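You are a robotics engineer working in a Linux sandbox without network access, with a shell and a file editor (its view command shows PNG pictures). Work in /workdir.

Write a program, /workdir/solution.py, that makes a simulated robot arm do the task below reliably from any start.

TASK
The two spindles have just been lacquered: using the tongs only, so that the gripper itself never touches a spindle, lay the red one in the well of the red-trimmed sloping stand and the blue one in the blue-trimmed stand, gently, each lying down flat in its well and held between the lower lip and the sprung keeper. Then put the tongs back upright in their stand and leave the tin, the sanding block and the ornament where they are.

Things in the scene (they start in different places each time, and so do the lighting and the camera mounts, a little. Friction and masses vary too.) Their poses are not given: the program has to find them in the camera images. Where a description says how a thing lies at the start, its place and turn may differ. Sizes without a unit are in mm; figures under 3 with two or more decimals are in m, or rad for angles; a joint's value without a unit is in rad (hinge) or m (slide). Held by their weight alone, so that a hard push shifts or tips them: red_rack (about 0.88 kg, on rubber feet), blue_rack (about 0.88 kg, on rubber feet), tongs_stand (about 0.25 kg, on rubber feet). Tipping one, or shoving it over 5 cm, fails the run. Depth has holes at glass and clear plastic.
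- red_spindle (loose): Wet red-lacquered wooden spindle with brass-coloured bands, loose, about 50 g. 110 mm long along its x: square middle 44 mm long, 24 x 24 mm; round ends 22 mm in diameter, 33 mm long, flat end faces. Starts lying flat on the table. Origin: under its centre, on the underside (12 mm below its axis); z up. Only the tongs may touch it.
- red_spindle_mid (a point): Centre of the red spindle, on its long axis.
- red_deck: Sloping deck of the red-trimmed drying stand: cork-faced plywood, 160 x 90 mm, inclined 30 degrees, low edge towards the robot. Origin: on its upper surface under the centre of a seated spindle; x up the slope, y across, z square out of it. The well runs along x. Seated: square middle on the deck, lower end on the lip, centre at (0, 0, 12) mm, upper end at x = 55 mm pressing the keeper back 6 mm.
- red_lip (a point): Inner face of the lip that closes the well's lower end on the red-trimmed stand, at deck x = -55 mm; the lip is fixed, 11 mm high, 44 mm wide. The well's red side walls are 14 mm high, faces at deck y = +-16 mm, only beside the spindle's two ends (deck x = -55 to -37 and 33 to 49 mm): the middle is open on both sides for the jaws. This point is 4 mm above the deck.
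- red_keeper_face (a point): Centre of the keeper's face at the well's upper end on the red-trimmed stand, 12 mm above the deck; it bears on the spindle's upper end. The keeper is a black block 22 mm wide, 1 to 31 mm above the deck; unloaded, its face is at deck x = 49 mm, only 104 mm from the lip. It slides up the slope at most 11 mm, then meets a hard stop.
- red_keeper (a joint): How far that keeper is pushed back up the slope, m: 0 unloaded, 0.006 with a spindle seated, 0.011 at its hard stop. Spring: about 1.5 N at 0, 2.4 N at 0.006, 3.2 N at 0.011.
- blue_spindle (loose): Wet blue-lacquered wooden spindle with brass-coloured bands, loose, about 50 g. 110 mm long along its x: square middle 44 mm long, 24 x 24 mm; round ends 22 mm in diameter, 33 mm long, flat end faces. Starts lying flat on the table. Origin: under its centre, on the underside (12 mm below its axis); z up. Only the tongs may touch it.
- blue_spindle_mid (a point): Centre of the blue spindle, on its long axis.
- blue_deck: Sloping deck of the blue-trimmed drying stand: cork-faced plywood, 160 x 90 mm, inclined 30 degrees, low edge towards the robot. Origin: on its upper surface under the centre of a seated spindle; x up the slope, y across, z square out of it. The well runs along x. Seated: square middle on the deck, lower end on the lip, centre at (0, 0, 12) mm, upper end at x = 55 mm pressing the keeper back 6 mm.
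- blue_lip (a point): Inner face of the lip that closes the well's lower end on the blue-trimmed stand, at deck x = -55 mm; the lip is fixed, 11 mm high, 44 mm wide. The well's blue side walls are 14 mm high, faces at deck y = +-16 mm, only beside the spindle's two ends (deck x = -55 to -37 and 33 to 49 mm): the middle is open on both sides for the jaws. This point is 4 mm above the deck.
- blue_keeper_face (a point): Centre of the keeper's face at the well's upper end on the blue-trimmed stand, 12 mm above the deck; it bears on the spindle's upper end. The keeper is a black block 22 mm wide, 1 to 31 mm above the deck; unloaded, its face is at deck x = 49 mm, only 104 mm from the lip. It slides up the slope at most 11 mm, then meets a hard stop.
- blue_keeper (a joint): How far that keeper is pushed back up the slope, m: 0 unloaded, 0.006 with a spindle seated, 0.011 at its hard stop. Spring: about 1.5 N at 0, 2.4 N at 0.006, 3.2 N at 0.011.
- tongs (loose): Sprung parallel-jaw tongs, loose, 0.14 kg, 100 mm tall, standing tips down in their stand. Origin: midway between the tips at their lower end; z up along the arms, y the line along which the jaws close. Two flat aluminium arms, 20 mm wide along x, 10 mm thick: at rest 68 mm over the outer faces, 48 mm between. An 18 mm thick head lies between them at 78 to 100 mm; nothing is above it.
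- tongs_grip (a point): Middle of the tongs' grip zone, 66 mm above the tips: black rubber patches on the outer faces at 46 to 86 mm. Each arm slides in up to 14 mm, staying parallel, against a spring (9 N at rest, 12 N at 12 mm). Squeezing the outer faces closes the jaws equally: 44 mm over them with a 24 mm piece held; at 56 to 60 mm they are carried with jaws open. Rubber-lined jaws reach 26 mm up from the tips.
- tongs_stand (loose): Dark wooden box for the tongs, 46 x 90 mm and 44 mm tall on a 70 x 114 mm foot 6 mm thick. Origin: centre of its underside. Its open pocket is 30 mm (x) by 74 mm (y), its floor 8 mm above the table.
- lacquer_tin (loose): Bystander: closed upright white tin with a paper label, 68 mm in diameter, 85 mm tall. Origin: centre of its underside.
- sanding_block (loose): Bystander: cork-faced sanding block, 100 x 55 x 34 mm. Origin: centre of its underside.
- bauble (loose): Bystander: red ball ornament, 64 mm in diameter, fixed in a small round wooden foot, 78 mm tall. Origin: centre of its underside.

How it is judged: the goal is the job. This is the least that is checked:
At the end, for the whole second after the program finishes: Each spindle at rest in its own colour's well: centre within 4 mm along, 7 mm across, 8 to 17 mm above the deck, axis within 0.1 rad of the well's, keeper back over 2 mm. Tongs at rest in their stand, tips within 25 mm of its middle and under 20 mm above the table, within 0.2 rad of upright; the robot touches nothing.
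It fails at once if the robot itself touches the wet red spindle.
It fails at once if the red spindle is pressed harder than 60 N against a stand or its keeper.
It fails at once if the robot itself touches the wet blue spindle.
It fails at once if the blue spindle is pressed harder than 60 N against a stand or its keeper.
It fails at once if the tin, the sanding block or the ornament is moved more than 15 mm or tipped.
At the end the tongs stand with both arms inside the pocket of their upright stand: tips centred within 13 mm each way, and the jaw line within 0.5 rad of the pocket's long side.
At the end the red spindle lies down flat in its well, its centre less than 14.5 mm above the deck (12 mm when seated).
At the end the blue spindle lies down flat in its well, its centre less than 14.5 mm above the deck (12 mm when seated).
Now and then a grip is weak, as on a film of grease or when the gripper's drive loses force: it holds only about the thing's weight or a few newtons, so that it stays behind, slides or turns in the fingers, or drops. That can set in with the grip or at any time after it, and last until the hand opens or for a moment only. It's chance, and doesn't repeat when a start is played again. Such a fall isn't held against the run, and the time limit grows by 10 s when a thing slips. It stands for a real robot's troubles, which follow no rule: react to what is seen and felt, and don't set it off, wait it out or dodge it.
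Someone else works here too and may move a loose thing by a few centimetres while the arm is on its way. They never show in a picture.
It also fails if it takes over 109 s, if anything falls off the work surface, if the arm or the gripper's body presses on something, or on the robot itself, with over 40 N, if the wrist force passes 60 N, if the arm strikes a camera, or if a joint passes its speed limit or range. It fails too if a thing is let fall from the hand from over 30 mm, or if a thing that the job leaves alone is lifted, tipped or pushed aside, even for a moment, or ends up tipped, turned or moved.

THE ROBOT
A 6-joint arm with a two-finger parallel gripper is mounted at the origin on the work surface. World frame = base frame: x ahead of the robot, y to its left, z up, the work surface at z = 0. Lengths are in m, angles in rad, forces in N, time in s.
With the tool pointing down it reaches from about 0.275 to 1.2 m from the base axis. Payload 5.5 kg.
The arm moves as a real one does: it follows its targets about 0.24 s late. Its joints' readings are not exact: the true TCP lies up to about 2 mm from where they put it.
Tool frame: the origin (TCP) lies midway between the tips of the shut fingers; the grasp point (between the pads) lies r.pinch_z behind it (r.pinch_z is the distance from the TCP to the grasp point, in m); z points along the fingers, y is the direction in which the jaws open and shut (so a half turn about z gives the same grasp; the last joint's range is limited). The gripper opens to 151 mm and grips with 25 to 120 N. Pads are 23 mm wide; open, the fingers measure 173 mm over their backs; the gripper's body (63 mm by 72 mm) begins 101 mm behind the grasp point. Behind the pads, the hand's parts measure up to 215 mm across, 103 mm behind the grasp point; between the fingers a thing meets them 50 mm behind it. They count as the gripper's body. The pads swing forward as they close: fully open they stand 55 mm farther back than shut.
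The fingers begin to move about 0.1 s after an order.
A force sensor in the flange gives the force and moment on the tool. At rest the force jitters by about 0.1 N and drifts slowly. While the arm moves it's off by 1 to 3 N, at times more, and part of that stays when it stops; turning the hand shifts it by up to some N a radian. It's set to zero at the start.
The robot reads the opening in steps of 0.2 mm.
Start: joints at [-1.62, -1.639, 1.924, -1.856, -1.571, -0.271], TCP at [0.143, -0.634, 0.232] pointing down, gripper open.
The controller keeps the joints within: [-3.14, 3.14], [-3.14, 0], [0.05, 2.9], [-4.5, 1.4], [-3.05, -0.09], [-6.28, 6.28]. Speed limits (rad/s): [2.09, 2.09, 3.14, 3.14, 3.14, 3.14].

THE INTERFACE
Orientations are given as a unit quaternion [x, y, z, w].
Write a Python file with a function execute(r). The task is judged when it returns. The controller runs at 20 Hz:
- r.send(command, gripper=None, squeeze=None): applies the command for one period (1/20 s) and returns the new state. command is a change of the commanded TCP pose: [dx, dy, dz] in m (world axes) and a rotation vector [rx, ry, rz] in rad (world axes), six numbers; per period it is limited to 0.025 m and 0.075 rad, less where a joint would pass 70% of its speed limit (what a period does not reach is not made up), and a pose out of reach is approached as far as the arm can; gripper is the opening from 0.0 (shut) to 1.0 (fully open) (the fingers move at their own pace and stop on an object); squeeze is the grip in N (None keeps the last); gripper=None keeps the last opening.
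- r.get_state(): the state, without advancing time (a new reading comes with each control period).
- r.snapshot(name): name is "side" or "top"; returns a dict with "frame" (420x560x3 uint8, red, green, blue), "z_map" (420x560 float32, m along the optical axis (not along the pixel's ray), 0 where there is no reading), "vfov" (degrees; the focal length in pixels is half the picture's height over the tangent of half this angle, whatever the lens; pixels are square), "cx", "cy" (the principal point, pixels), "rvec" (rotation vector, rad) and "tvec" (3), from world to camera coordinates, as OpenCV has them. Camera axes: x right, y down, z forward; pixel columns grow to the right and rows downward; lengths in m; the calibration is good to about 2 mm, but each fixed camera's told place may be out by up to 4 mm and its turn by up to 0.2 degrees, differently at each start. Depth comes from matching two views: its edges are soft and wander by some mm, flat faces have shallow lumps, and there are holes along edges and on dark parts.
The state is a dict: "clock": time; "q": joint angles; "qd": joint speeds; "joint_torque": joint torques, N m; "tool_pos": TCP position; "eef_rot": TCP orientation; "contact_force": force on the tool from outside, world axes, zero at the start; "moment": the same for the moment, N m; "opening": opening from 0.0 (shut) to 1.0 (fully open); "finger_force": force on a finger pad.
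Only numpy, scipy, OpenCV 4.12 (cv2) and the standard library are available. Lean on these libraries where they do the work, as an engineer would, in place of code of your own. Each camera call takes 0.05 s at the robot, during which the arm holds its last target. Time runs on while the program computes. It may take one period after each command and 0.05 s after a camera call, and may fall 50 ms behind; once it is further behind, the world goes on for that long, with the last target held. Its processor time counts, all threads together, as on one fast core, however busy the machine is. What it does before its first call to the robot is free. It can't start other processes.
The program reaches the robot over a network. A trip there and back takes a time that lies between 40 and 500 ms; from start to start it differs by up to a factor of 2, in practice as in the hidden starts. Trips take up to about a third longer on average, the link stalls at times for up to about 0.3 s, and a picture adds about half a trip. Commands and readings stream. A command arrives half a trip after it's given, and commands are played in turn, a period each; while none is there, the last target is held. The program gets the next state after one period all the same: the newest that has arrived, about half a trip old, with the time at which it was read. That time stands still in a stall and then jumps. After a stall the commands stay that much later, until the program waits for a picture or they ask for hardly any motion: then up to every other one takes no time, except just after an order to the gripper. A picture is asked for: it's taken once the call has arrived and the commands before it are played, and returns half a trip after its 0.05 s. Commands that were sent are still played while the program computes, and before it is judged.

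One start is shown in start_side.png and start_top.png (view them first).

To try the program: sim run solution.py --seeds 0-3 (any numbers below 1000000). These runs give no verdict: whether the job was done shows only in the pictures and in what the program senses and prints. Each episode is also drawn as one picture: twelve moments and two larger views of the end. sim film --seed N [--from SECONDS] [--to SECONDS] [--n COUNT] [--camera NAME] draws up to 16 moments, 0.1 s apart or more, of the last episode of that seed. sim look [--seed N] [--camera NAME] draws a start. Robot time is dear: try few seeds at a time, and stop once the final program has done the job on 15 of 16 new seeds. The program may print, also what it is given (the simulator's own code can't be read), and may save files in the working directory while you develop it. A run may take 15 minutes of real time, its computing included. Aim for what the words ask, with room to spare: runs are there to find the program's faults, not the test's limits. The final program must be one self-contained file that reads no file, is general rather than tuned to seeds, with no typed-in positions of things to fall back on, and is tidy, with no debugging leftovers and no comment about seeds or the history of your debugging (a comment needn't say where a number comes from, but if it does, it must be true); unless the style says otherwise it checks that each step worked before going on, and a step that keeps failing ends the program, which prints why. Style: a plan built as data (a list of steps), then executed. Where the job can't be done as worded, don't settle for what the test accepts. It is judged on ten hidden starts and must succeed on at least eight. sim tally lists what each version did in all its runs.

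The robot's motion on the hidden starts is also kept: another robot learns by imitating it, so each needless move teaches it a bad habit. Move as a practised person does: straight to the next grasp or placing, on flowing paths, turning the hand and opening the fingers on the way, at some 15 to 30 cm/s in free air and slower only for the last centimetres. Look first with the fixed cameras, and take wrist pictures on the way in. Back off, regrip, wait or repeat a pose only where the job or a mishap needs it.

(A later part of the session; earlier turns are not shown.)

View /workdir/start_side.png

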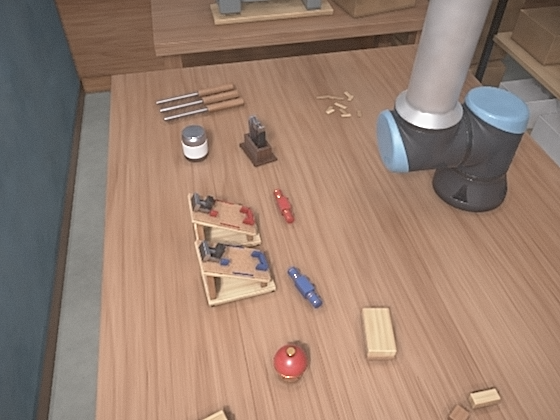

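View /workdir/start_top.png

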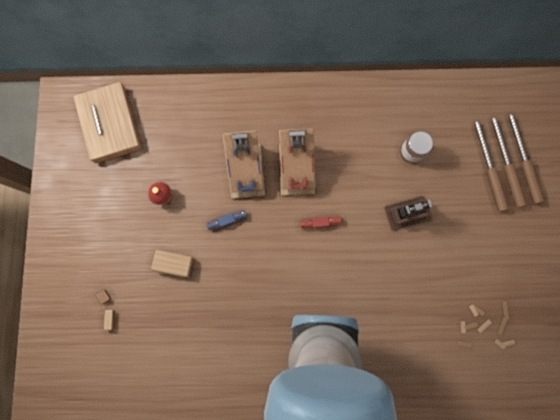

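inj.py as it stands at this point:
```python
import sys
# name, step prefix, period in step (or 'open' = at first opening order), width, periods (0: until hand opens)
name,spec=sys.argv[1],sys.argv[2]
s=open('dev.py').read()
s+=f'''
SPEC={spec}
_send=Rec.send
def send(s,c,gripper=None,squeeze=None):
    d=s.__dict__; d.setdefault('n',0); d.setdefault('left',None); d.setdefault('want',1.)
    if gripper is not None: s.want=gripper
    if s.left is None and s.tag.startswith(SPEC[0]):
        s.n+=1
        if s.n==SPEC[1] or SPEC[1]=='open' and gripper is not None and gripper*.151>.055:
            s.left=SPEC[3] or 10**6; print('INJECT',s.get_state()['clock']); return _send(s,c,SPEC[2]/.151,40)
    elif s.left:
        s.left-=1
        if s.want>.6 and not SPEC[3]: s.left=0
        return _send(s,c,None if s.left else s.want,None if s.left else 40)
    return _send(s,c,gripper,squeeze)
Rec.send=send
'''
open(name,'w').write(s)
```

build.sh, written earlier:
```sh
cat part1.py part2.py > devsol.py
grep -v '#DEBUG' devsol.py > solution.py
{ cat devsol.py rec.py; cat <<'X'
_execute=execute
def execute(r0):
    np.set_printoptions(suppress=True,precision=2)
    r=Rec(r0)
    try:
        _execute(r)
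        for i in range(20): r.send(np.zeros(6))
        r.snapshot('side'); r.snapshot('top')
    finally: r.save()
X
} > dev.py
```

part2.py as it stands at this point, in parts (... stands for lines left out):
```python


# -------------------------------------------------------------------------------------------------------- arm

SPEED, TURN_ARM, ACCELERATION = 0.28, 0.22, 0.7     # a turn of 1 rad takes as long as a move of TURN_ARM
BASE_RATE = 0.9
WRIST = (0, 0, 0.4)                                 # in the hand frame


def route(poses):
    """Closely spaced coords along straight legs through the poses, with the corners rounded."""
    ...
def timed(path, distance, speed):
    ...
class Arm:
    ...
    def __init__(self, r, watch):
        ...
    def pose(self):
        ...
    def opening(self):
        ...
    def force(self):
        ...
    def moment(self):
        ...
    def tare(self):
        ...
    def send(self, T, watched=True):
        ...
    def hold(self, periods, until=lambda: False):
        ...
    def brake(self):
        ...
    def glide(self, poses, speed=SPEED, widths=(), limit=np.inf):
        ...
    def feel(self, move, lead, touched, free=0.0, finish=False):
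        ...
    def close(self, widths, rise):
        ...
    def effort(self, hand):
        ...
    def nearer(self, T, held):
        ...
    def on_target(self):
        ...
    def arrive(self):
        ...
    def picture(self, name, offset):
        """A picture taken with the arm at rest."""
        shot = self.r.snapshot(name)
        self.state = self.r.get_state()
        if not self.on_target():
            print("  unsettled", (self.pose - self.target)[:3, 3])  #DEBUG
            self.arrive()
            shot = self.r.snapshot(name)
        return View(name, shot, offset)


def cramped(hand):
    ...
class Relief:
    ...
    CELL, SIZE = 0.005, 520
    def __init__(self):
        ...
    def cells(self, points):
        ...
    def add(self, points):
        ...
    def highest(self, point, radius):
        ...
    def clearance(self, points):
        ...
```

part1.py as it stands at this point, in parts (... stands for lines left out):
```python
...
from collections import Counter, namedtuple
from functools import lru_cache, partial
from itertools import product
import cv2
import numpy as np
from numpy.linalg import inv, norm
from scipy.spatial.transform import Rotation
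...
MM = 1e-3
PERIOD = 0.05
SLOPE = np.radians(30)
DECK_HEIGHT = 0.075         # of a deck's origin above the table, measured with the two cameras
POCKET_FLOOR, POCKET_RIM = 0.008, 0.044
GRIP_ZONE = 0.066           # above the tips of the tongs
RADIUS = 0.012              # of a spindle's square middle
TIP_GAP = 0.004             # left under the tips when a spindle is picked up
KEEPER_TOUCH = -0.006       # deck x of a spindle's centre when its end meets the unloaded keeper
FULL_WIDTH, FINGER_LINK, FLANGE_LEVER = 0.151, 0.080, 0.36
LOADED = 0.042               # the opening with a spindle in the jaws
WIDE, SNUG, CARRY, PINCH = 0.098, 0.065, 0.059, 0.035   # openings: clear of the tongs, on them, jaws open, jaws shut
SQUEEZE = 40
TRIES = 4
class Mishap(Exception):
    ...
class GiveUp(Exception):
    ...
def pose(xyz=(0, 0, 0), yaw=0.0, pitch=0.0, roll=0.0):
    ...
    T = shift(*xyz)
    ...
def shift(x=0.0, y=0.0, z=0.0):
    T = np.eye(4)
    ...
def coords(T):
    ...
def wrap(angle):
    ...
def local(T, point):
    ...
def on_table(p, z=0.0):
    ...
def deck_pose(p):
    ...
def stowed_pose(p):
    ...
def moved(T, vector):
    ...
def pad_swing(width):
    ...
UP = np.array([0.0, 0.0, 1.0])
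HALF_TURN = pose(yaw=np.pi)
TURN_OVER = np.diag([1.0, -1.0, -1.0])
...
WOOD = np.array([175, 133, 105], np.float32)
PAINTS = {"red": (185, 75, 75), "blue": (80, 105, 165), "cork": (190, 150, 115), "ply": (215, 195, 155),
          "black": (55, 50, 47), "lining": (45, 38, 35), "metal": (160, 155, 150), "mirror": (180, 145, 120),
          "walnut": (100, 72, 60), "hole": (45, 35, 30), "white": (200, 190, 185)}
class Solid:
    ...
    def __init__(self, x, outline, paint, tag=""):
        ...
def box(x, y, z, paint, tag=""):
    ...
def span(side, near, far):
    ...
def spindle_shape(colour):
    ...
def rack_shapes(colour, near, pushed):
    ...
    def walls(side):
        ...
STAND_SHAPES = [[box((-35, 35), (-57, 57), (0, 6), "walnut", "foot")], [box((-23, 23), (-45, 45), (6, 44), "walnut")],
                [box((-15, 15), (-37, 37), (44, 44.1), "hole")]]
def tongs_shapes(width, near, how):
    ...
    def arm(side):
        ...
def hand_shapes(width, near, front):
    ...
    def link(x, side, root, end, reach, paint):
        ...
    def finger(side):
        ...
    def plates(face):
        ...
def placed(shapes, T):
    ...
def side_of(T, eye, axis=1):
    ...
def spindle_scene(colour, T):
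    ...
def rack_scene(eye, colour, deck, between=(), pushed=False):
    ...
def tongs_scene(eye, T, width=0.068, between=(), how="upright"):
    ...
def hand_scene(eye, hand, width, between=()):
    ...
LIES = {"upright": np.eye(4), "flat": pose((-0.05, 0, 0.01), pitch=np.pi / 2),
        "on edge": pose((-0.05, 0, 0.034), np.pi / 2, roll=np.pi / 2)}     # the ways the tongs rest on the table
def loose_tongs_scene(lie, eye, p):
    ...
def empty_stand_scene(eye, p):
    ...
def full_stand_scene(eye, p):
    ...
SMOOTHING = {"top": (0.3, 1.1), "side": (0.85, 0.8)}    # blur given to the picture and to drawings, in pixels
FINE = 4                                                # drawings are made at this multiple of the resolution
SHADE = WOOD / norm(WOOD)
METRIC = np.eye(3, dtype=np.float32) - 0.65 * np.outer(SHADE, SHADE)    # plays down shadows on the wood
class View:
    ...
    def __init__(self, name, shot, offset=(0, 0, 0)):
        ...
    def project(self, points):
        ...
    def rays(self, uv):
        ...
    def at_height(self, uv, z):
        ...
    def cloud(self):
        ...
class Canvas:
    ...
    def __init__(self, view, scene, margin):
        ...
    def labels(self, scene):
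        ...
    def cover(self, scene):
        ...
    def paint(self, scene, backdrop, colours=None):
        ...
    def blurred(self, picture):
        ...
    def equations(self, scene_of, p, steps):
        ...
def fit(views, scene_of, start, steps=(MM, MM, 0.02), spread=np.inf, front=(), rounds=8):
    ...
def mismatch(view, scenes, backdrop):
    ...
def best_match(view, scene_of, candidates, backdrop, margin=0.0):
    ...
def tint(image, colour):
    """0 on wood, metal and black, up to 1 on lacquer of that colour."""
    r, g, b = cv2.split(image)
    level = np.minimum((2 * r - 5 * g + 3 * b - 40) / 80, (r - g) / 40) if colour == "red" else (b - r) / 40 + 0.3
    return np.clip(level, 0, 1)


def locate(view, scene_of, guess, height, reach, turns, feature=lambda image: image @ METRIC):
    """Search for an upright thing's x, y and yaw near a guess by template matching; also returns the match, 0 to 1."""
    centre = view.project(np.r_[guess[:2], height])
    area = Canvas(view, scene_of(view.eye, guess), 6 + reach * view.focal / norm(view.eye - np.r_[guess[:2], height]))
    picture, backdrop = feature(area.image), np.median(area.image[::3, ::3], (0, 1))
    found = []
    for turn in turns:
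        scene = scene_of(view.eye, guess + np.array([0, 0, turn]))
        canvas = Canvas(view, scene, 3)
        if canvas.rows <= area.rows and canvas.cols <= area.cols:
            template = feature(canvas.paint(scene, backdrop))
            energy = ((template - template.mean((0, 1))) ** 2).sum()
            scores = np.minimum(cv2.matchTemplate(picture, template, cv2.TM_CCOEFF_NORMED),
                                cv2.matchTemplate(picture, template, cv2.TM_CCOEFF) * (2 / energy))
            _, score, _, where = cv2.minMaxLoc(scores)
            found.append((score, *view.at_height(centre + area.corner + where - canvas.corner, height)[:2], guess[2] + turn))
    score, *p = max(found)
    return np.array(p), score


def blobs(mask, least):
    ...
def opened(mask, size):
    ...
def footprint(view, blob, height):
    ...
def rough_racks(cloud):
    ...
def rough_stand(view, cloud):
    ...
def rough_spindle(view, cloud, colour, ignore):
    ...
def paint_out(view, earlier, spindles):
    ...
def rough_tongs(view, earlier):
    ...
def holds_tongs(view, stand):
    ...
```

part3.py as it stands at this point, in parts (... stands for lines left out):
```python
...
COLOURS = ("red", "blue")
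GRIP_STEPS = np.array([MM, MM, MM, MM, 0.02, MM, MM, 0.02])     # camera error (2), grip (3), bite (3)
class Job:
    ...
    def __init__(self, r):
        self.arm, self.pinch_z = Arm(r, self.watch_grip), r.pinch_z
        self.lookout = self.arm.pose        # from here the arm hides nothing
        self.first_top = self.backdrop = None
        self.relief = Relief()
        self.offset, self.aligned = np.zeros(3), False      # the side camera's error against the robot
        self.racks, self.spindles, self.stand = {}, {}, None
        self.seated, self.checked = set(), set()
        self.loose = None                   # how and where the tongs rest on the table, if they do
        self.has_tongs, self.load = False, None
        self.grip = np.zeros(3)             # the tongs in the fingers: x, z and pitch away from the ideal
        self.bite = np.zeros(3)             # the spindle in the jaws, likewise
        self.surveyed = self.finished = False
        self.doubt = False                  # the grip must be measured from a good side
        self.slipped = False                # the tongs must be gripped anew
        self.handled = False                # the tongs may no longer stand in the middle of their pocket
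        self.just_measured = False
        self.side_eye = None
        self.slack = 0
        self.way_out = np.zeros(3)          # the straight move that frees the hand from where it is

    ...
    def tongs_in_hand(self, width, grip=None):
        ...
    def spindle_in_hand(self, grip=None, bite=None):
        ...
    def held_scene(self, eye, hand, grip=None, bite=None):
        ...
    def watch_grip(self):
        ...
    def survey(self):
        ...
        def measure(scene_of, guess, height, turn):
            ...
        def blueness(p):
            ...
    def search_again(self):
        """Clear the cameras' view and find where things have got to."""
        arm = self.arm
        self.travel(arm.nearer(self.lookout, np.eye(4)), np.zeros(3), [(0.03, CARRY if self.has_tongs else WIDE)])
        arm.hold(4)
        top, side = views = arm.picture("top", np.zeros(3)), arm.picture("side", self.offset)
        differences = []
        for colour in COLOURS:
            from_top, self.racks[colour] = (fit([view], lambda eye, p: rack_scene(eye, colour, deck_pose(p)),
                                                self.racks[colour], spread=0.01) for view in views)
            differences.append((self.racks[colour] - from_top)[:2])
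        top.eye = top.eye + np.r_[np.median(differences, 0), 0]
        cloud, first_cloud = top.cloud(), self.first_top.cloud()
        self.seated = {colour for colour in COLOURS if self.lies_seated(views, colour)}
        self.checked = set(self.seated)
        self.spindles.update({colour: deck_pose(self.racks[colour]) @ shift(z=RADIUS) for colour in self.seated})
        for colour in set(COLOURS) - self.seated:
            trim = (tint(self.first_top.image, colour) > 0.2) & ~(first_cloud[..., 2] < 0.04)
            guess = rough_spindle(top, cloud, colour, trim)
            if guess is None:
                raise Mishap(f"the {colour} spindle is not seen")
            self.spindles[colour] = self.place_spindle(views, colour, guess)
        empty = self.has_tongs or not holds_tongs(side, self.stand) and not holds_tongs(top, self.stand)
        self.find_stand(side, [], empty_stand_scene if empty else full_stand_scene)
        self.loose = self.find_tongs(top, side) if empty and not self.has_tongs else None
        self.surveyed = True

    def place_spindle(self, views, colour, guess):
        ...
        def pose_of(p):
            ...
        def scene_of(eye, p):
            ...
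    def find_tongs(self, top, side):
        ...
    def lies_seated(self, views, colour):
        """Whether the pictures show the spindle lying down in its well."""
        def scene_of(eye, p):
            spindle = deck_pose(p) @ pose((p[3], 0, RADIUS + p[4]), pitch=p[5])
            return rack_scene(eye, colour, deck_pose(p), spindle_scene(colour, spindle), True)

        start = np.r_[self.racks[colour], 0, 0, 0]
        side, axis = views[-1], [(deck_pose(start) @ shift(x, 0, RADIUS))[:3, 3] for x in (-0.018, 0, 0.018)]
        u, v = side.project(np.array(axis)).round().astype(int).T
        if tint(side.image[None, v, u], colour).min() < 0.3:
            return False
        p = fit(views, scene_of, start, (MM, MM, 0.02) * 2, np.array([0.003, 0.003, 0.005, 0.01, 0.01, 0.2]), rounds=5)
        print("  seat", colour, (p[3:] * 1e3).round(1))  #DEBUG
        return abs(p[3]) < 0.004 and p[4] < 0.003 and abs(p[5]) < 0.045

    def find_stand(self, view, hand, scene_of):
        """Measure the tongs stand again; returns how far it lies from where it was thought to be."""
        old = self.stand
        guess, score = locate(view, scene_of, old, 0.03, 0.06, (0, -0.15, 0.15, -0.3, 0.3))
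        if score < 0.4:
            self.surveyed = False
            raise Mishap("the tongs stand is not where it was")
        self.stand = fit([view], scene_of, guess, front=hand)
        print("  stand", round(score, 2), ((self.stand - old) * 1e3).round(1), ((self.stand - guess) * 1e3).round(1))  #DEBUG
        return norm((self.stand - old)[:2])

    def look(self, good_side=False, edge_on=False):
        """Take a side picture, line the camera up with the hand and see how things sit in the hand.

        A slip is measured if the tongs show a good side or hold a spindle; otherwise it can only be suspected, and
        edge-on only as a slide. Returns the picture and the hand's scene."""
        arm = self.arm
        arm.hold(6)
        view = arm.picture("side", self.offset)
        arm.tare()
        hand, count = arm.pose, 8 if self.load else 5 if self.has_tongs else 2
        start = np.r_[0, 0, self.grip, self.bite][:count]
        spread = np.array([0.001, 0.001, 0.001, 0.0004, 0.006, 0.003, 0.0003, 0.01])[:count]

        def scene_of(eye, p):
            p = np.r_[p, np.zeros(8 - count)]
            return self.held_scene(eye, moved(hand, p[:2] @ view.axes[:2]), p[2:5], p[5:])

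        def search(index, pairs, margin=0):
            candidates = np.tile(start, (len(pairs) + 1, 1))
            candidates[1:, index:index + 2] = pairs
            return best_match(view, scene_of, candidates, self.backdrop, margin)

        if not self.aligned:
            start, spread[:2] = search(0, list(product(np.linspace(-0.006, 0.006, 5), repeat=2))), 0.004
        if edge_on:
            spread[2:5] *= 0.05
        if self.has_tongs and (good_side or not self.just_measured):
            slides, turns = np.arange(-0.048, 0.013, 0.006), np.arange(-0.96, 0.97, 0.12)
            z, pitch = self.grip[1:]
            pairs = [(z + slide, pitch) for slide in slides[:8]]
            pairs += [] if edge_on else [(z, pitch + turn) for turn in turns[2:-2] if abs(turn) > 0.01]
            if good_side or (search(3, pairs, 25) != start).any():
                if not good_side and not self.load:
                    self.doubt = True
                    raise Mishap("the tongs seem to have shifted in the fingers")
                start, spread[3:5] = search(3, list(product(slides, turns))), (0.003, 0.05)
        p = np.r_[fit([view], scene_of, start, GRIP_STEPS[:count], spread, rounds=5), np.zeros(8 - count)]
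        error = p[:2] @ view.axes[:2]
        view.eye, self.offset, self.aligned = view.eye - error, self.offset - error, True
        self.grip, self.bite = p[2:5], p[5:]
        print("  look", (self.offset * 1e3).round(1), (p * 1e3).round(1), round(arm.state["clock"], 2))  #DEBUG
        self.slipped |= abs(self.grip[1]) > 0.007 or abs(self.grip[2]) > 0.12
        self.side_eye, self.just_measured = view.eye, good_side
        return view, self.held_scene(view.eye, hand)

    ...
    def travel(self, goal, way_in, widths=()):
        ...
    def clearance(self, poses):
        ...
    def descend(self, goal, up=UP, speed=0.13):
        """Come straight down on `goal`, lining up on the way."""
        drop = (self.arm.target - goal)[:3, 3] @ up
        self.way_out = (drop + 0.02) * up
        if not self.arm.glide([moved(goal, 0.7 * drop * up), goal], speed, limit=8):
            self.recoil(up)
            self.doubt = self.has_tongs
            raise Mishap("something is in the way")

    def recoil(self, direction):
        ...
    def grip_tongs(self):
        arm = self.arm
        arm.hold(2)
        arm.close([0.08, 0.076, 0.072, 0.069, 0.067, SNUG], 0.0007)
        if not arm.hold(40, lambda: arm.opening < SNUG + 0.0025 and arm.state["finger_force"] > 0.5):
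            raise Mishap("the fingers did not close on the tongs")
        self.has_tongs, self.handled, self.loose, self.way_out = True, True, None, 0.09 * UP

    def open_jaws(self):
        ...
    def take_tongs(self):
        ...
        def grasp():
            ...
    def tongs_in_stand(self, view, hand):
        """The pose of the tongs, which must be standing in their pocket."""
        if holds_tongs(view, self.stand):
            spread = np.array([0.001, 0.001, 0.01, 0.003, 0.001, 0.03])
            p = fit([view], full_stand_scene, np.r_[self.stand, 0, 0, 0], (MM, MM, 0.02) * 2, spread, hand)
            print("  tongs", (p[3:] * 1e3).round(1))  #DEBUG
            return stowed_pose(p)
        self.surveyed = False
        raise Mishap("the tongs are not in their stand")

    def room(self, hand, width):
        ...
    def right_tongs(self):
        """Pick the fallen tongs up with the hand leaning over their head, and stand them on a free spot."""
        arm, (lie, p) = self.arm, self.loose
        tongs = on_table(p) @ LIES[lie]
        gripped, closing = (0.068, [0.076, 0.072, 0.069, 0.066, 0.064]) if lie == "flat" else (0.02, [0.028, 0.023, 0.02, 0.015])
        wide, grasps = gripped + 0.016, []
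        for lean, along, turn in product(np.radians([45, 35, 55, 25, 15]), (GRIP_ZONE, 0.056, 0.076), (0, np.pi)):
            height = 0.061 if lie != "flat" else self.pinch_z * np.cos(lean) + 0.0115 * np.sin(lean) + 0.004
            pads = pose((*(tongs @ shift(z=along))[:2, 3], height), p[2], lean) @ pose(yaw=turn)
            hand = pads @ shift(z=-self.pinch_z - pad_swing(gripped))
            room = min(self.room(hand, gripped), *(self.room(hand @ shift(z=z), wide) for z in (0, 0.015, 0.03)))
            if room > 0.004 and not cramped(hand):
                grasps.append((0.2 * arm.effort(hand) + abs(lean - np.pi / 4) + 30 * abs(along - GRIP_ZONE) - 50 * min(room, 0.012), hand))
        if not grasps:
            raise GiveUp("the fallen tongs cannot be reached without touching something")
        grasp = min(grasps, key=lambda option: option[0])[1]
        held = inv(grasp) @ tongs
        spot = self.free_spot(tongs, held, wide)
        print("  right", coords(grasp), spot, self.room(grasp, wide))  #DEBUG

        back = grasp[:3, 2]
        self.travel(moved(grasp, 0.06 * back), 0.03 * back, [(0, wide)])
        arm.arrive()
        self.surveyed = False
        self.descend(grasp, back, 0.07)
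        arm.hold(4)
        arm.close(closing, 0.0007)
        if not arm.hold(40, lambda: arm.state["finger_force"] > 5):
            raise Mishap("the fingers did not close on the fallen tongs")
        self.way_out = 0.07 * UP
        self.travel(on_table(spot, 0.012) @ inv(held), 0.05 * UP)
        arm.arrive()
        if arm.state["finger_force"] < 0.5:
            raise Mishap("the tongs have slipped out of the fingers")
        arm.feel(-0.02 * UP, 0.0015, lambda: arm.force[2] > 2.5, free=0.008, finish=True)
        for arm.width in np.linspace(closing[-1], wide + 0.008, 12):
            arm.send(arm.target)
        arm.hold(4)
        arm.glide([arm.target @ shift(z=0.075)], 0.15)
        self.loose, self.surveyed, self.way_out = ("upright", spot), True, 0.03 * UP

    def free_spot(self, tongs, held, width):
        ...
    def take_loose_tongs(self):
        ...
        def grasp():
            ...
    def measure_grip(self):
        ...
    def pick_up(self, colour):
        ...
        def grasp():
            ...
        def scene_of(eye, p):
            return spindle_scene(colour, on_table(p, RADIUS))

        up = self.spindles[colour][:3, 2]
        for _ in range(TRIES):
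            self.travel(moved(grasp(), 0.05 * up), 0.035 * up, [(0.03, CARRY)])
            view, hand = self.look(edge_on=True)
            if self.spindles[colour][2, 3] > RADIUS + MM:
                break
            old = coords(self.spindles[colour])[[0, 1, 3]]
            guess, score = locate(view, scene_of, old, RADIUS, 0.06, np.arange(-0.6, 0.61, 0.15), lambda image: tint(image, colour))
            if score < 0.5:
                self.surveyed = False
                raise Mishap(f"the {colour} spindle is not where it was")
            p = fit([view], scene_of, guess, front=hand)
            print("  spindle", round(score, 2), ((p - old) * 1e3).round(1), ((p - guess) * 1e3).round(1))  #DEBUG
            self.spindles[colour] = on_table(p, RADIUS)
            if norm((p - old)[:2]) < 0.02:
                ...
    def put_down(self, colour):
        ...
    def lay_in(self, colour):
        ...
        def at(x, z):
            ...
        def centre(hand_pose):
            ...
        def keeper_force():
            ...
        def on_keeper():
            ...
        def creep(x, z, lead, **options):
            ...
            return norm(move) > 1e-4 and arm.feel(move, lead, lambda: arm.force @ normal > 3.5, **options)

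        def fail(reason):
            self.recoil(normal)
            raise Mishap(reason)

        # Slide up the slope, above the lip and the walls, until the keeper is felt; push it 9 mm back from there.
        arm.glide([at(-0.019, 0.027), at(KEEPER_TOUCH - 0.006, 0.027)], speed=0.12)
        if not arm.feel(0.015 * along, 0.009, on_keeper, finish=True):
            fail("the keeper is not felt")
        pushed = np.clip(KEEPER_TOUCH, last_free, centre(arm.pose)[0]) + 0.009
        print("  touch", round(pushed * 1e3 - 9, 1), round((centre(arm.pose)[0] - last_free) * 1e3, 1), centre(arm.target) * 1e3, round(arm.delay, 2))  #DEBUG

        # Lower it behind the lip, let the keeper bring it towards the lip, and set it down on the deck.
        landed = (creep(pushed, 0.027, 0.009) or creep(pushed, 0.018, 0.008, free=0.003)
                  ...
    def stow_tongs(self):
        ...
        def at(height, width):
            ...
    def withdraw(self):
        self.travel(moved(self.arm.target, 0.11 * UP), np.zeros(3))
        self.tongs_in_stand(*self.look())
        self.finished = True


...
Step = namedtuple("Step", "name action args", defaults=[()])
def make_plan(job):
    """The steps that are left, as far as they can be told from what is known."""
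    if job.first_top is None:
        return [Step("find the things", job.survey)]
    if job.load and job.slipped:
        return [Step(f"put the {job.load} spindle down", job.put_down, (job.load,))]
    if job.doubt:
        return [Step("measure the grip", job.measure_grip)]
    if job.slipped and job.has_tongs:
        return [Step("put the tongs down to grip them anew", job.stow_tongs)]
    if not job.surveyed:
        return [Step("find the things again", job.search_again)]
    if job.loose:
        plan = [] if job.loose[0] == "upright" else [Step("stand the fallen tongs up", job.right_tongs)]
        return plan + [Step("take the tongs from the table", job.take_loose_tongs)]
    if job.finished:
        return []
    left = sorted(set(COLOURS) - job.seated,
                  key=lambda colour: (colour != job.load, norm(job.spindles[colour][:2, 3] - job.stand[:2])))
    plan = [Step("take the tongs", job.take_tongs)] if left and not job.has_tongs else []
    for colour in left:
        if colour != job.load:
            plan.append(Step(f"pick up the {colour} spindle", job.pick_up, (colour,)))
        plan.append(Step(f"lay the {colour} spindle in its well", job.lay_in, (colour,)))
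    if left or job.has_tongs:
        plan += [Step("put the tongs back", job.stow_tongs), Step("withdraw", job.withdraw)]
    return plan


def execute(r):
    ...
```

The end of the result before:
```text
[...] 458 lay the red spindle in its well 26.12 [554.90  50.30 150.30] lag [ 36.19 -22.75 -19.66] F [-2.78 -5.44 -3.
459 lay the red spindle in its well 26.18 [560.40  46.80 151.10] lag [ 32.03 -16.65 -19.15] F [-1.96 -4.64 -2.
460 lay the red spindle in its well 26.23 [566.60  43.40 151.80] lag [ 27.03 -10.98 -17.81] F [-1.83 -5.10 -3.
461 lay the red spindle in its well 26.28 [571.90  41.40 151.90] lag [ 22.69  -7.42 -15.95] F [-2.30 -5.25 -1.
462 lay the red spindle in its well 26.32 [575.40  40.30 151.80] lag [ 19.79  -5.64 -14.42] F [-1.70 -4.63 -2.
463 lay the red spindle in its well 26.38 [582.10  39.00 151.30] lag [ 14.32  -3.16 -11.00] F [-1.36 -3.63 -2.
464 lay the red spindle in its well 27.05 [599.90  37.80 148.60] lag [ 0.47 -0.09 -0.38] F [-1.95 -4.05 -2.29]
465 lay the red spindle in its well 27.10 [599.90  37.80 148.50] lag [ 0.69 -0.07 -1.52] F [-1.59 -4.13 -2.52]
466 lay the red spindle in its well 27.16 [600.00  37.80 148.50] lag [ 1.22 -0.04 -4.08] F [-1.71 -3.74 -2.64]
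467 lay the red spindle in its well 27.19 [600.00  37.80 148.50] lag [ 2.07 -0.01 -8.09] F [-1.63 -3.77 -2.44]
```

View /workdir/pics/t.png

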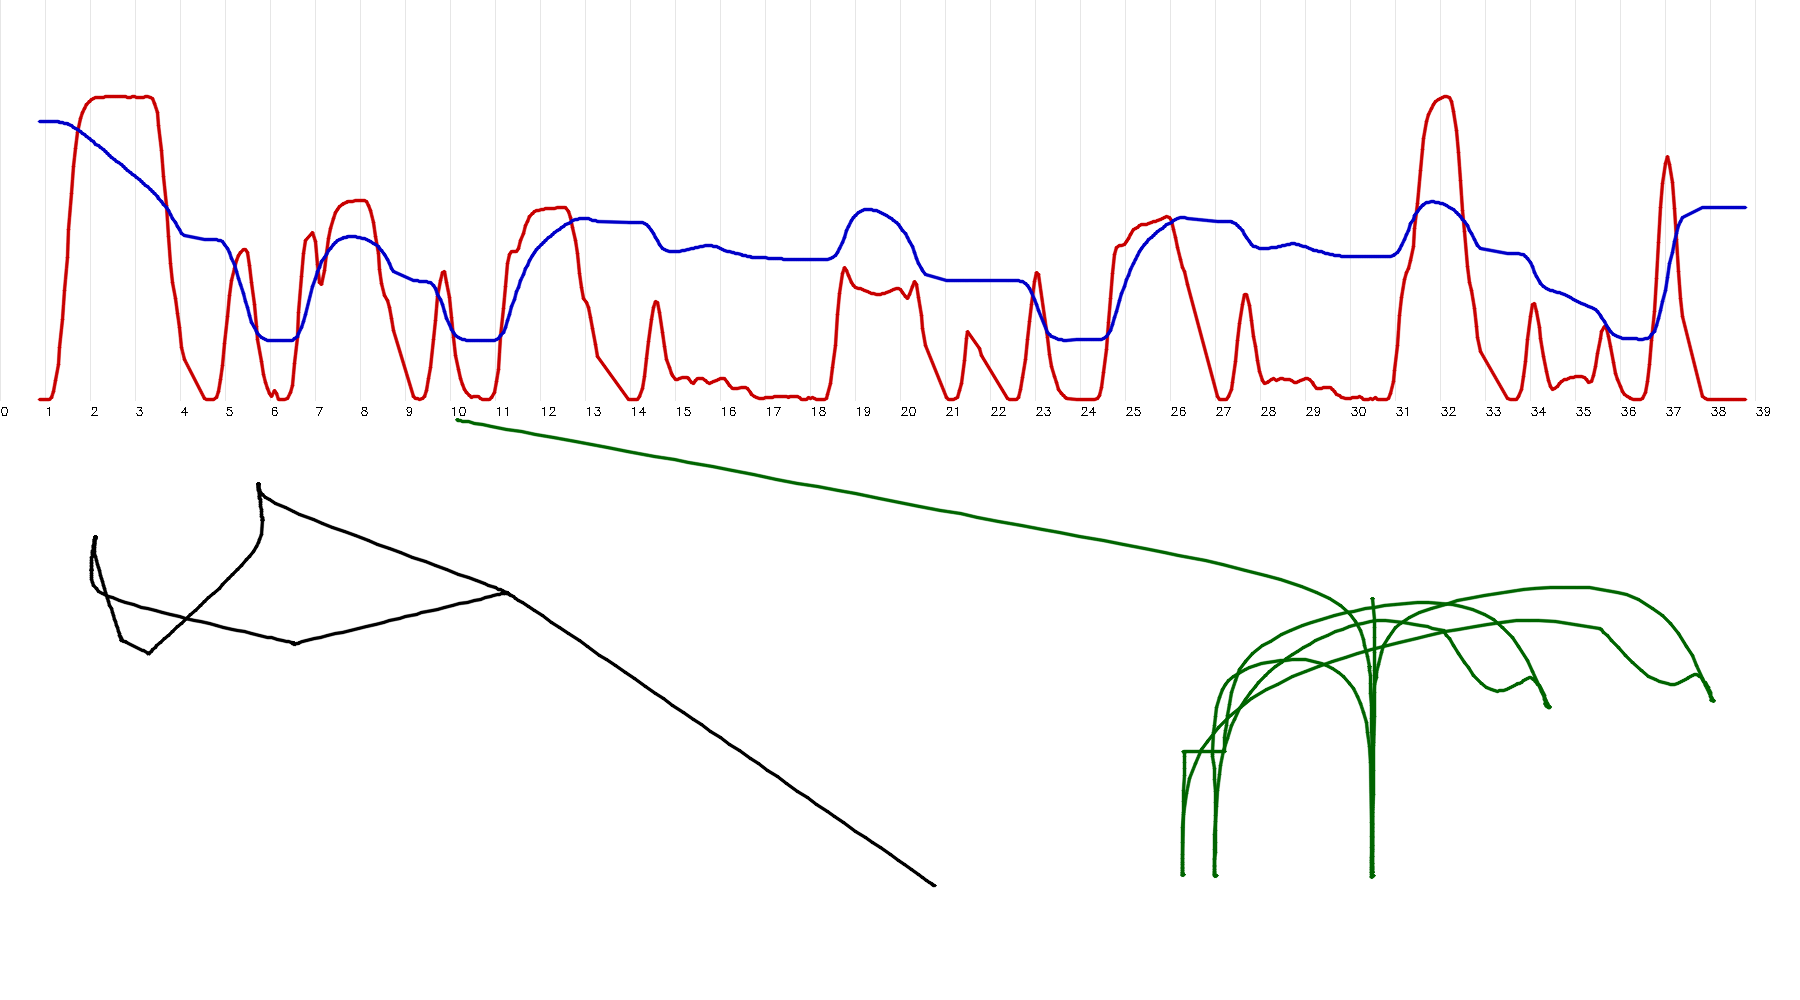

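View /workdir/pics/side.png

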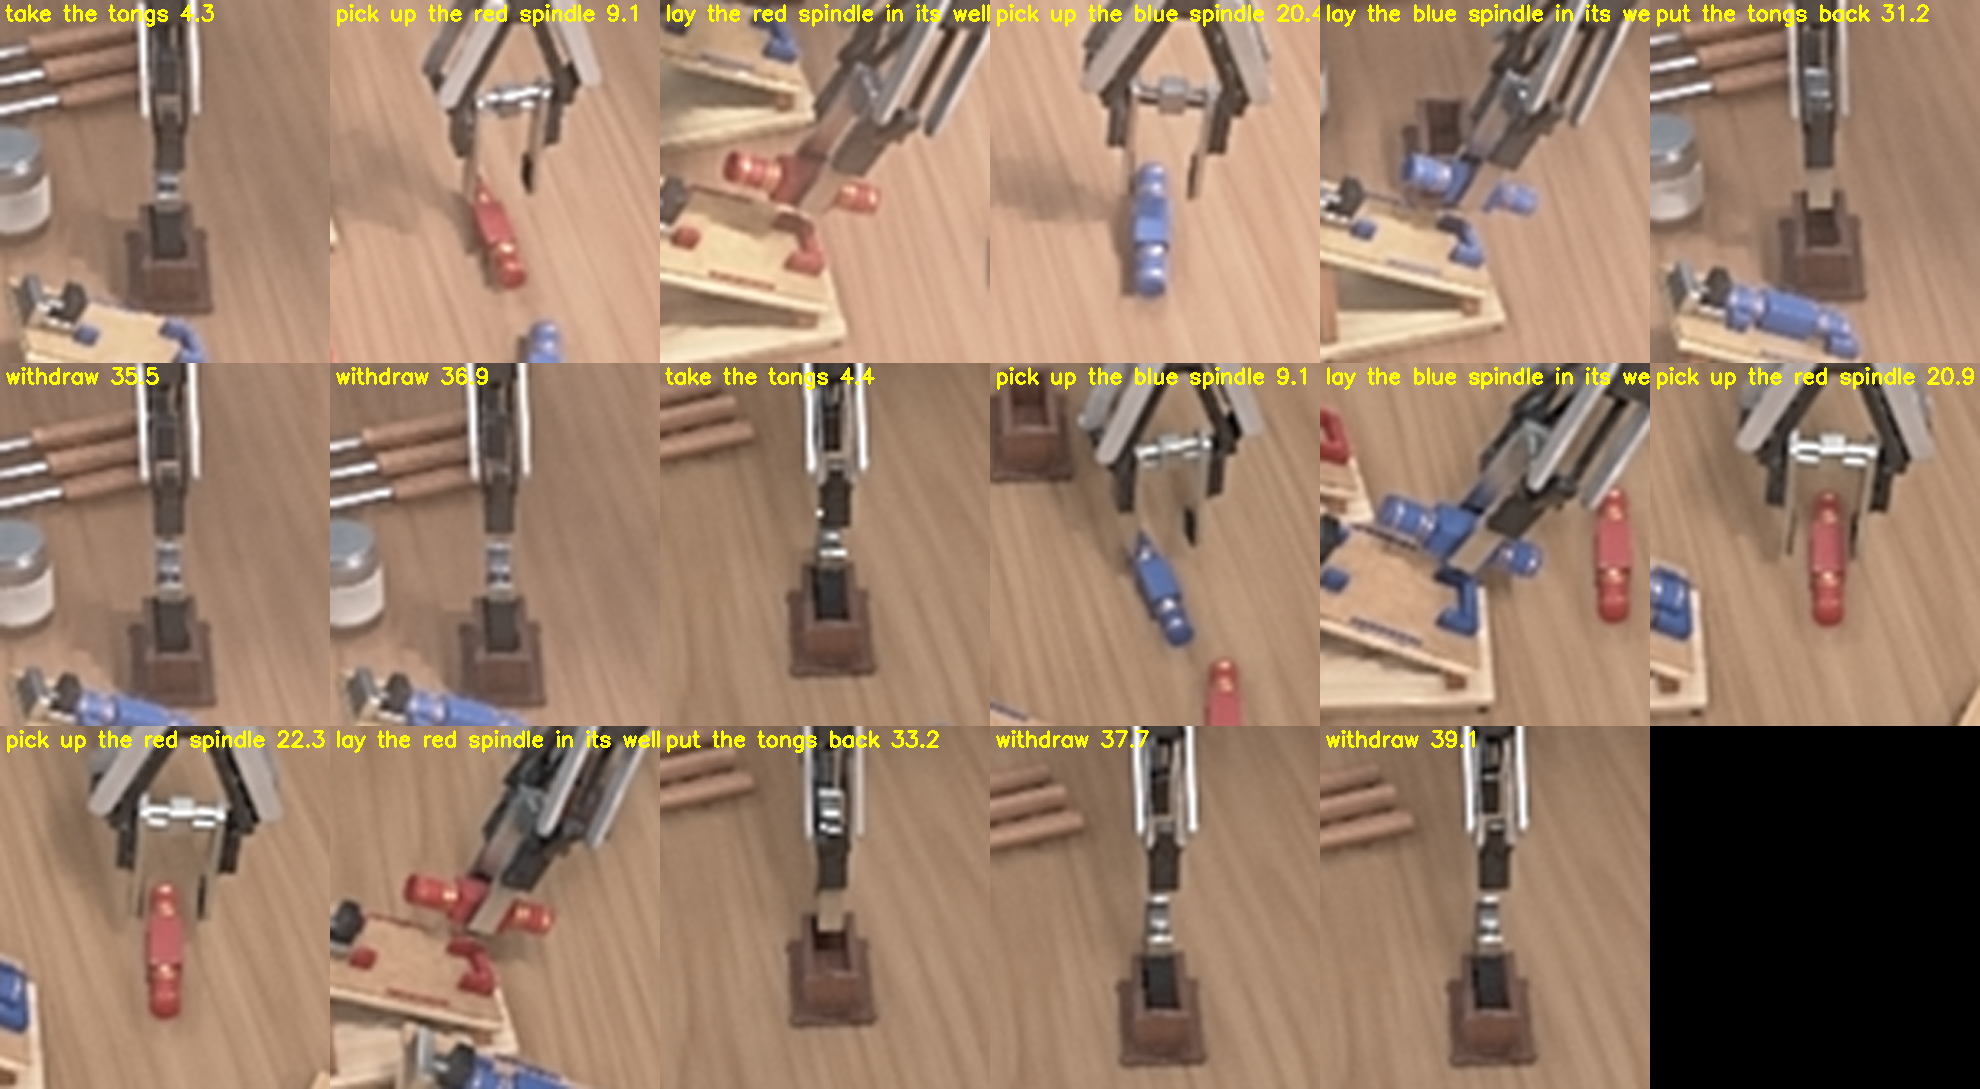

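```bash
cd /workdir; python3 - <<'E'
s=open('part2.py').read()
s=s.replace("0.28, 0.22, 0.7 ","0.28, 0.2, 0.7  ")
s=s.replace('''        """A picture taken with the arm at rest."""
''','''        """A picture taken with the arm at rest; it is asked for while the last millimetres are being covered."""
        self.hold(30, lambda: norm((self.pose - self.target)[:3, 3]) < 0.005)
''')
open('part2.py','w').write(s)
s=open('part1.py').read()
s=s.replace('''def locate(''','''def darkness(image):
    return -np.minimum(image.max(2), 150)


def locate(''')
open('part1.py','w').write(s)
s=open('part3.py').read()
s=s.replace("(0, -0.15, 0.15, -0.3, 0.3))","(0, -0.15, 0.15, -0.3, 0.3), darkness)")
s=s.replace("        arm.hold(6)\n        view = arm.picture","        view = arm.picture")
s=s.replace("        arm.hold(4)\n        top, side = views","        top, side = views")
s=s.replace("self.surveyed = self.finished = False","self.surveyed = False").replace("        self.finished = True\n","").replace("    if job.finished:\n        return []\n","")
s=s.replace("    if job.slipped and job.has_tongs:","    if job.slipped and job.has_tongs and not (job.surveyed and len(job.seated) == len(COLOURS)):")
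s=s.replace("True, True, None, 0.09 * UP","True, True, None, 0.125 * UP")
s=s.replace('''        side, axis = views[-1], [(deck_pose(start) @ shift(x, 0, RADIUS))[:3, 3] for x in (-0.018, 0, 0.018)]
        u, v = side.project(np.array(axis)).round().astype(int).T
        if tint(side.image[None, v, u], colour).min() < 0.3:
            return False
''','''        axis = np.array([(deck_pose(start) @ shift(x, 0, RADIUS))[:3, 3] for x in np.linspace(-0.02, 0.02, 5)])
        pixels = [view.image[tuple(view.project(axis).round().astype(int).T[::-1])] for view in views]
        print("  tint", tint(np.array(pixels), colour).mean(1))  #DEBUG
        if tint(np.array(pixels), colour).mean(1).max() < 0.4:
            return False
''')
s=s.replace('''        drop = (self.arm.target - goal)[:3, 3] @ up
        self.way_out = (drop + 0.02) * up
        if not self.arm.glide([moved(goal, 0.7 * drop * up), goal], speed, limit=8):''','''        above = (self.arm.target - goal)[:3, 3]
        drop = above @ up
        aside = norm(above - drop * up)
        self.way_out = (drop + 0.02) * up
        if not self.arm.glide([moved(goal, min(0.7 * drop + aside, drop) * up), goal], speed, limit=8):''')
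s=s.replace('''            view, hand = self.look(edge_on=True)
''','''            view, hand = self.look(edge_on=True)
            if arm.opening > CARRY + 0.004:
                self.slipped = True
                raise Mishap("the fingers have lost their force")
''')
s=s.replace("if norm((p - old)[:2]) < 0.02:","if norm((p - old)[:2]) < (0.045 if score > 0.7 else 0.015):")
s=s.replace("at(-0.019, 0.027), at(KEEPER_TOUCH - 0.006, 0.027)","at(-0.02, 0.027), at(KEEPER_TOUCH - 0.007, 0.027)").replace("arm.feel(0.015 * along","arm.feel(0.016 * along")
open('part3.py','w').write(s)
E
sh build.sh
python3 inj.py i1.py "('pick',25,.0695,2)"; python3 inj.py i2.py "('pick',1,.070,22)"; python3 inj.py i3.py "('lay',58,.052,5)"; python3 inj.py i4.py "('put the tongs back',25,.0695,2)"
cat >> i4.py <<'E'
_lay=Job.lay_in
def lay(self,c):
    if not hasattr(self,'once'): self.once=1; self.slipped=True
    return _lay(self,c)
Job.lay_in=lay
E
(sim run i1.py --seeds 14 > o1 &  sim run i2.py --seeds 15 >o2 & sim run i3.py --seeds 16 > o3 & sim run i4.py --seeds 17 > o4 & wait); cat o1 o2 o3 o4 | cut -c1-200 | grep -v "rack \[ *-\?[0-9]\.\|bite"
```

```text
seed 14: ran (37.99 s, 1.34 s of it while the program computed)
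  peaks (forces smoothed over 0.04 s; joint_speed as a share of its limit): {'wrist_N': 40.46, 'joint_speed': 0.59}
  printed:
      0.0 s: find the things
      0.5 s: take the tongs
      look [-0.7  1.3 -1.3] [-0.9 -1.7  0.   0.   0.   0.   0.   0. ] 4.64
      stand 0.74 [ 1.7 -0.2 -3.4] [ 1.7 -0.2 -3.4]
      6.3 s: pick up the blue spindle
    INJECT 7.525
      look [-0.7  0.7 -0.6] [ 0.1  0.9  0.  -0.  -0.   0.   0.   0. ] 9.24
      spindle 0.81 [ 1.9 -0.5 10.5] [ 1.3  7.  10.5]
     10.9 s: lay the blue spindle in its well
      look [-0.3 -0.2  0.2] [ 0.6  1.2 -1.  -0.7  6.   1.  -0.2  6.7] 13.72
      touch -5.6 0.8 [ 3. -0. 27.] 0.4
      landed True [ 1.31  0.05 14.66] 3.9 [-2.6   0.42  6.66]
     17.4 s: pick up the red spindle
      look [-1.3 -0.1  0.3] [-1.   0.1 -1.  -0.7  5.9  0.   0.   0. ] 20.04
      spindle 0.75 [ 2.2 -1.8  5. ] [0.8 1.3 5. ]
     21.6 s: lay the red spindle in its well
      look [-0.8 -0.5  0.7] [ 0.6  0.5 -1.2 -1.   6.8 -0.4  0.1  4.4] 24.63
      touch -5.2 0.9 [ 3. -0. 27.] 0.4
      landed True [ 1.75  0.22 14.58] 3.3 [-2.56  1.2   4.41]
     28.3 s: put the tongs back
      look [-1.3 -0.4  0.7] [-0.5 -0.1 -1.  -1.5  5.9  0.   0.   0. ] 30.53
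      stand 0.75 [-1.5 -3.1  7.5] [   0.3   -7.7 -142.5]
      tint [0.92]
      seat blue [ 0.7 -0.2 -3. ]
      tint [0.57]
      seat red [  1.    0.8 -25.3]
     33.4 s: withdraw
      look [-1.3  0.5 -0.3] [-0.2 -1.3  0.   0.   0.   0.   0.   0. ] 34.95
      holds 156
      tongs [ 0.4 -0.7 -2.3]
    done
    saved data/run_26524_30377.pkl
seed 14 drawn, picture: /workdir/pics/film_32_14.png
1 run
seed 15: ran (56.33 s, 2.12 s of it while the program computed)
  peaks (forces smoothed over 0.04 s; joint_speed as a share of its limit): {'wrist_N': 16.22, 'joint_speed': 0.48}
  printed:
      0.0 s: find the things
      0.5 s: take the tongs
      look [ 4.9 -0.6 -0.4] [ 4.9 -0.4  0.   0.   0.   0.   0.   0. ] 4.17
      stand 0.81 [3.2 1.2 1.8] [ 2.4 -3.5  1.8]
      5.8 s: pick up the red spindle
    INJECT 5.8333
      7.6 s: the tongs have slipped out of the fingers
      8.0 s: find the things again
      tint [0. 0.]
      tint [0. 0.]
      holds 134
      stand 0.9 [0.1 0.6 2.1] [0.1 0.6 2.1]
     12.6 s: take the tongs
      look [ 4.9 -0.3 -0.6] [-0.1 -0.4  0.   0.   0.   0.   0.   0. ] 16.22
      stand 0.82 [-0.3  1.3 -7.1] [ 1.7 -3.9 -7.1]
      holds 107
      tongs [-0.3 -0.  19.9]
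     17.9 s: pick up the red spindle
      look [ 4.5 -1.1  0.2] [-0.2  1.1 -0.  -0.   0.   0.   0.   0. ] 20.77
      spindle 0.76 [-0.2 -1.5 -8.4] [ 0.5  2.5 -8.4]
     22.3 s: lay the red spindle in its well
      look [ 4.9 -1.5  0.6] [ 0.5  0.5 -0.  -0.4  5.1  2.2 -0.1 10.7] 25.68
      touch -7.1 0.7 [ 1.15 -0.   27.  ] 0.4
      landed True [-0.43 -0.02 12.91] 3.4 [-2.71 -0.76  4.79]
     29.9 s: pick up the blue spindle
      look [ 4.2 -1.5  0.6] [-0.7  0.1 -0.  -0.4  5.1  0.   0.   0. ] 32.7
      spindle 0.76 [-0.5 -1.7  1.3] [1.  4.4 1.3]
     34.2 s: lay the blue spindle in its well
      look [ 4.6 -1.7  0.8] [ 0.4  0.3 -1.  -0.4  7.2 -1.6  0.1  6.8] 37.23
      touch -7.0 1.0 [ 1.09 -0.   27.  ] 0.4
      landed True [-0.25  0.16 13.23] 3.8 [-2.96  0.02  3.88]
     41.3 s: put the tongs back
      look [ 4.2 -1.6  0.8] [-0.4 -0.  -0.5 -0.3  3.8  0.   0.   0. ] 43.63
      stand 0.75 [-1.2  5.6 26.6] [   2.1   -9.2 -273.4]
      tint [0.93]
      seat blue [ -0.3  -1.6 -12.1]
      tint [0.88]
      seat red [-1.5 -1.1 -1.4]
     45.2 s: the tongs did not go into their pocket
     45.2 s: measure the grip
      unsettled [-0.  0. -0.]
      look [ 4.5 -1.2  0.3] [ 0.2 -0.7 -1.6 -1.3  9.4  0.   0.   0. ] 46.92
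     46.9 s: put the tongs back
      look [ 5.  -1.   0.1] [ 0.5 -0.4 -0.9 -1.2  8.   0.   0.   0. ] 48.88
      stand 0.74 [  1.4  -5.8 -15.1] [   1.4   -5.8 -315.1]
      tint [0.96]
      seat blue [ -0.7  -1.8 -12.3]
      tint [0.87]
      seat red [-1.5 -1.2 -3.9]
     51.7 s: withdraw
      look [ 4.8 -1.1  0.2] [-0.1  0.1  0.   0.   0.   0.   0.   0. ] 53.27
      holds 135
      tongs [ 1.9 -0.5  1.8]
    done
    saved data/run_26540_30371.pkl
seed 15 drawn, picture: /workdir/pics/film_31_15.png
1 run
seed 16: stopped at 31.79 s: the force at the wrist passed 60 N (31.79 s, 2.66 s of it while the program computed)
  peaks (forces smoothed over 0.04 s; joint_speed as a share of its limit): {'wrist_N': 60.82, 'joint_speed': 0.51}; upsets: ['red_spindle was moved 20 mm at 7.7 s']
  printed:
      0.0 s: find the things
      0.4 s: take the tongs
      look [-2.3  4.1 -3.6] [-3.4 -4.8  0.   0.   0.   0.   0.   0. ] 3.92
      stand 0.86 [  2.4   6.1 -24.6] [ -1.4  -7.8 -24.6]
      5.6 s: pick up the blue spindle
      look [-2.9  4.7 -4.1] [-0.7 -0.7  0.   0.   0.   0.   0.   0. ] 8.36
      spindle 0.78 [1.4 8.6 6. ] [0.4 4.9 6. ]
      9.9 s: lay the blue spindle in its well
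      look [-1.7  3.5 -3.1] [ 1.5  1.3  2.6 -0.4 -3.2  1.7 -0.2 -9. ] 12.68
    INJECT 13.3583
     13.7 s: the spindle has slipped out of the jaws
     13.7 s: measure the grip
      look [-1.4  2.9 -2.6] [   0.4    0.7    1.8  -38.2 -443.7    0.     0.     0. ] 15.26
     15.3 s: put the tongs down to grip them anew
      look [-2.4  3.  -2.5] [  -0.9    0.2    2.4  -38.1 -445.1    0.     0.     0. ] 18.32
      stand 0.83 [-1.1 -1.8 22.5] [-1.1 -1.8 22.5]
     20.9 s: find the things again
      tint [0. 0.]
      tint [0. 0.]
      holds 0
      holds 0
      stand 0.8 [ 1.   0.3 15.9] [-0.2 -4.3 15.9]
      grey [[60.0, 0.44, -0.25], [552.0, 0.33, -0.29]]
      loose [(-209, 'upright'), (-214, 'upright'), (-174, 'flat'), (-467, 'flat'), (-199, 'on edge'), (-350, 'on edge'), (12, 'upright'), (14, 'upright'), (427, 'flat'), (92, 'flat'), (-355, 'on edge'
     24.6 s: stand the fallen tongs up
      right [ 0.33 -0.3   0.    0.19  0.61  0.  ] [ 0.28 -0.31  0.52] 0.038032737937714695
    saved data/run_26521_30375.pkl
seed 16 drawn, picture: /workdir/pics/film_34_16.png
1 run
seed 17: ran (66.34 s, 2.35 s of it while the program computed)
  peaks (forces smoothed over 0.04 s; joint_speed as a share of its limit): {'wrist_N': 26.36, 'joint_speed': 0.54}
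  printed:
      0.0 s: find the things
      0.5 s: take the tongs
      look [ 1.2  2.5 -2.8] [ 0.6 -3.9  0.   0.   0.   0.   0.   0. ] 3.95
      stand 0.76 [4.  1.1 8.1] [-1.7  2.4  8.1]
      5.6 s: pick up the blue spindle
      look [ 1.1  1.9 -2.3] [ 0.   0.8 -0.  -0.  -0.   0.   0.   0. ] 8.87
      spindle 0.77 [ 4.6 -0.2  2.3] [2.2 0.4 2.3]
     10.4 s: lay the blue spindle in its well
      look [ 2.2  1.5 -2.1] [ 1.2  0.3 -0.8 -0.3 -0.5  3.2 -0.1 -0.2] 13.19
     13.2 s: the tongs have shifted in the fingers
     13.2 s: put the blue spindle down
     18.9 s: measure the grip
      look [ 1.2  1.5 -1.8] [-1.   0.3  0.3 -0.6 -8.2  0.   0.   0. ] 20.55
     20.6 s: put the tongs down to grip them anew
      look [ 0.8  2.1 -2.3] [-0.5 -0.7  0.4 -0.6 -7.8  0.   0.   0. ] 23.4
      stand 0.86 [-0.4 -0.  -5.8] [-0.4 -0.  -5.8]
     26.1 s: take the tongs
      look [ 0.8  1.7 -1.9] [0.1 0.5 0.  0.  0.  0.  0.  0. ] 27.62
      stand 0.76 [-0.1 -1.6  0.9] [-2.9 -1.   0.9]
      holds 185
      tongs [  1.    0.  -22.6]
     29.3 s: pick up the blue spindle
      look [ 1.4  1.7 -2.1] [ 0.6 -0.2 -0.  -0.   0.   0.   0.   0. ] 32.47
      spindle 0.78 [ 3.2  1.7 13.3] [ 2.4 -1.7 13.3]
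     34.1 s: lay the blue spindle in its well
      look [ 2.2  1.5 -2.1] [ 0.8  0.1 -1.9 -0.3  3.3  4.1 -0.1 -2.8] 36.82
      touch -6.0 0.7 [ 2.85 -0.   27.  ] 0.4
      landed True [ 0.69  0.18 13.52] 3.5 [-2.65 -0.49  3.55]
     41.0 s: pick up the red spindle
      look [ 1.5  1.9 -2.2] [-0.8 -0.3 -1.9 -0.3  3.3  0.   0.   0. ] 43.92
      spindle 0.9 [ 4.5  0.5 -7.9] [-0.9 -1.5 -7.9]
     45.5 s: lay the red spindle in its well
      look [ 2.9  1.3 -2. ] [ 1.4  0.3 -1.8 -0.7  4.7 -0.1 -0.1 -2.6] 48.06
      touch -6.0 0.8 [ 2.91 -0.   27.  ] 0.4
      landed True [ 0.58  0.09 13.35] 3.9 [-4.41  0.33  3.77]
     52.3 s: put the tongs back
    INJECT 53.5167
     55.8 s: the tongs seem to have shifted in the fingers
     55.8 s: measure the grip
      look [ 1.   1.9 -2.2] [ -2.   -0.2  -3.9 -12.8  31.4   0.    0.    0. ] 57.13
     57.1 s: put the tongs back
      look [ 0.8  2.6 -2.9] [ -0.3  -1.   -4.6 -12.7  31.5   0.    0.    0. ] 58.73
      stand 0.88 [0.3 3.  1.7] [-0.8 -1.9  1.7]
      tint [0.99]
      seat blue [ 0.7 -0.1  0.6]
      tint [1.]
      seat red [0.7 0.4 3.3]
     61.6 s: withdraw
      look [ 1.   1.9 -2.2] [0.3 0.9 0.  0.  0.  0.  0.  0. ] 63.17
      holds 141
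      tongs [  1.5   0.1 -25.2]
    done
    saved data/run_26545_30372.pkl
seed 17 drawn, picture: /workdir/pics/film_33_17.png
1 run
```

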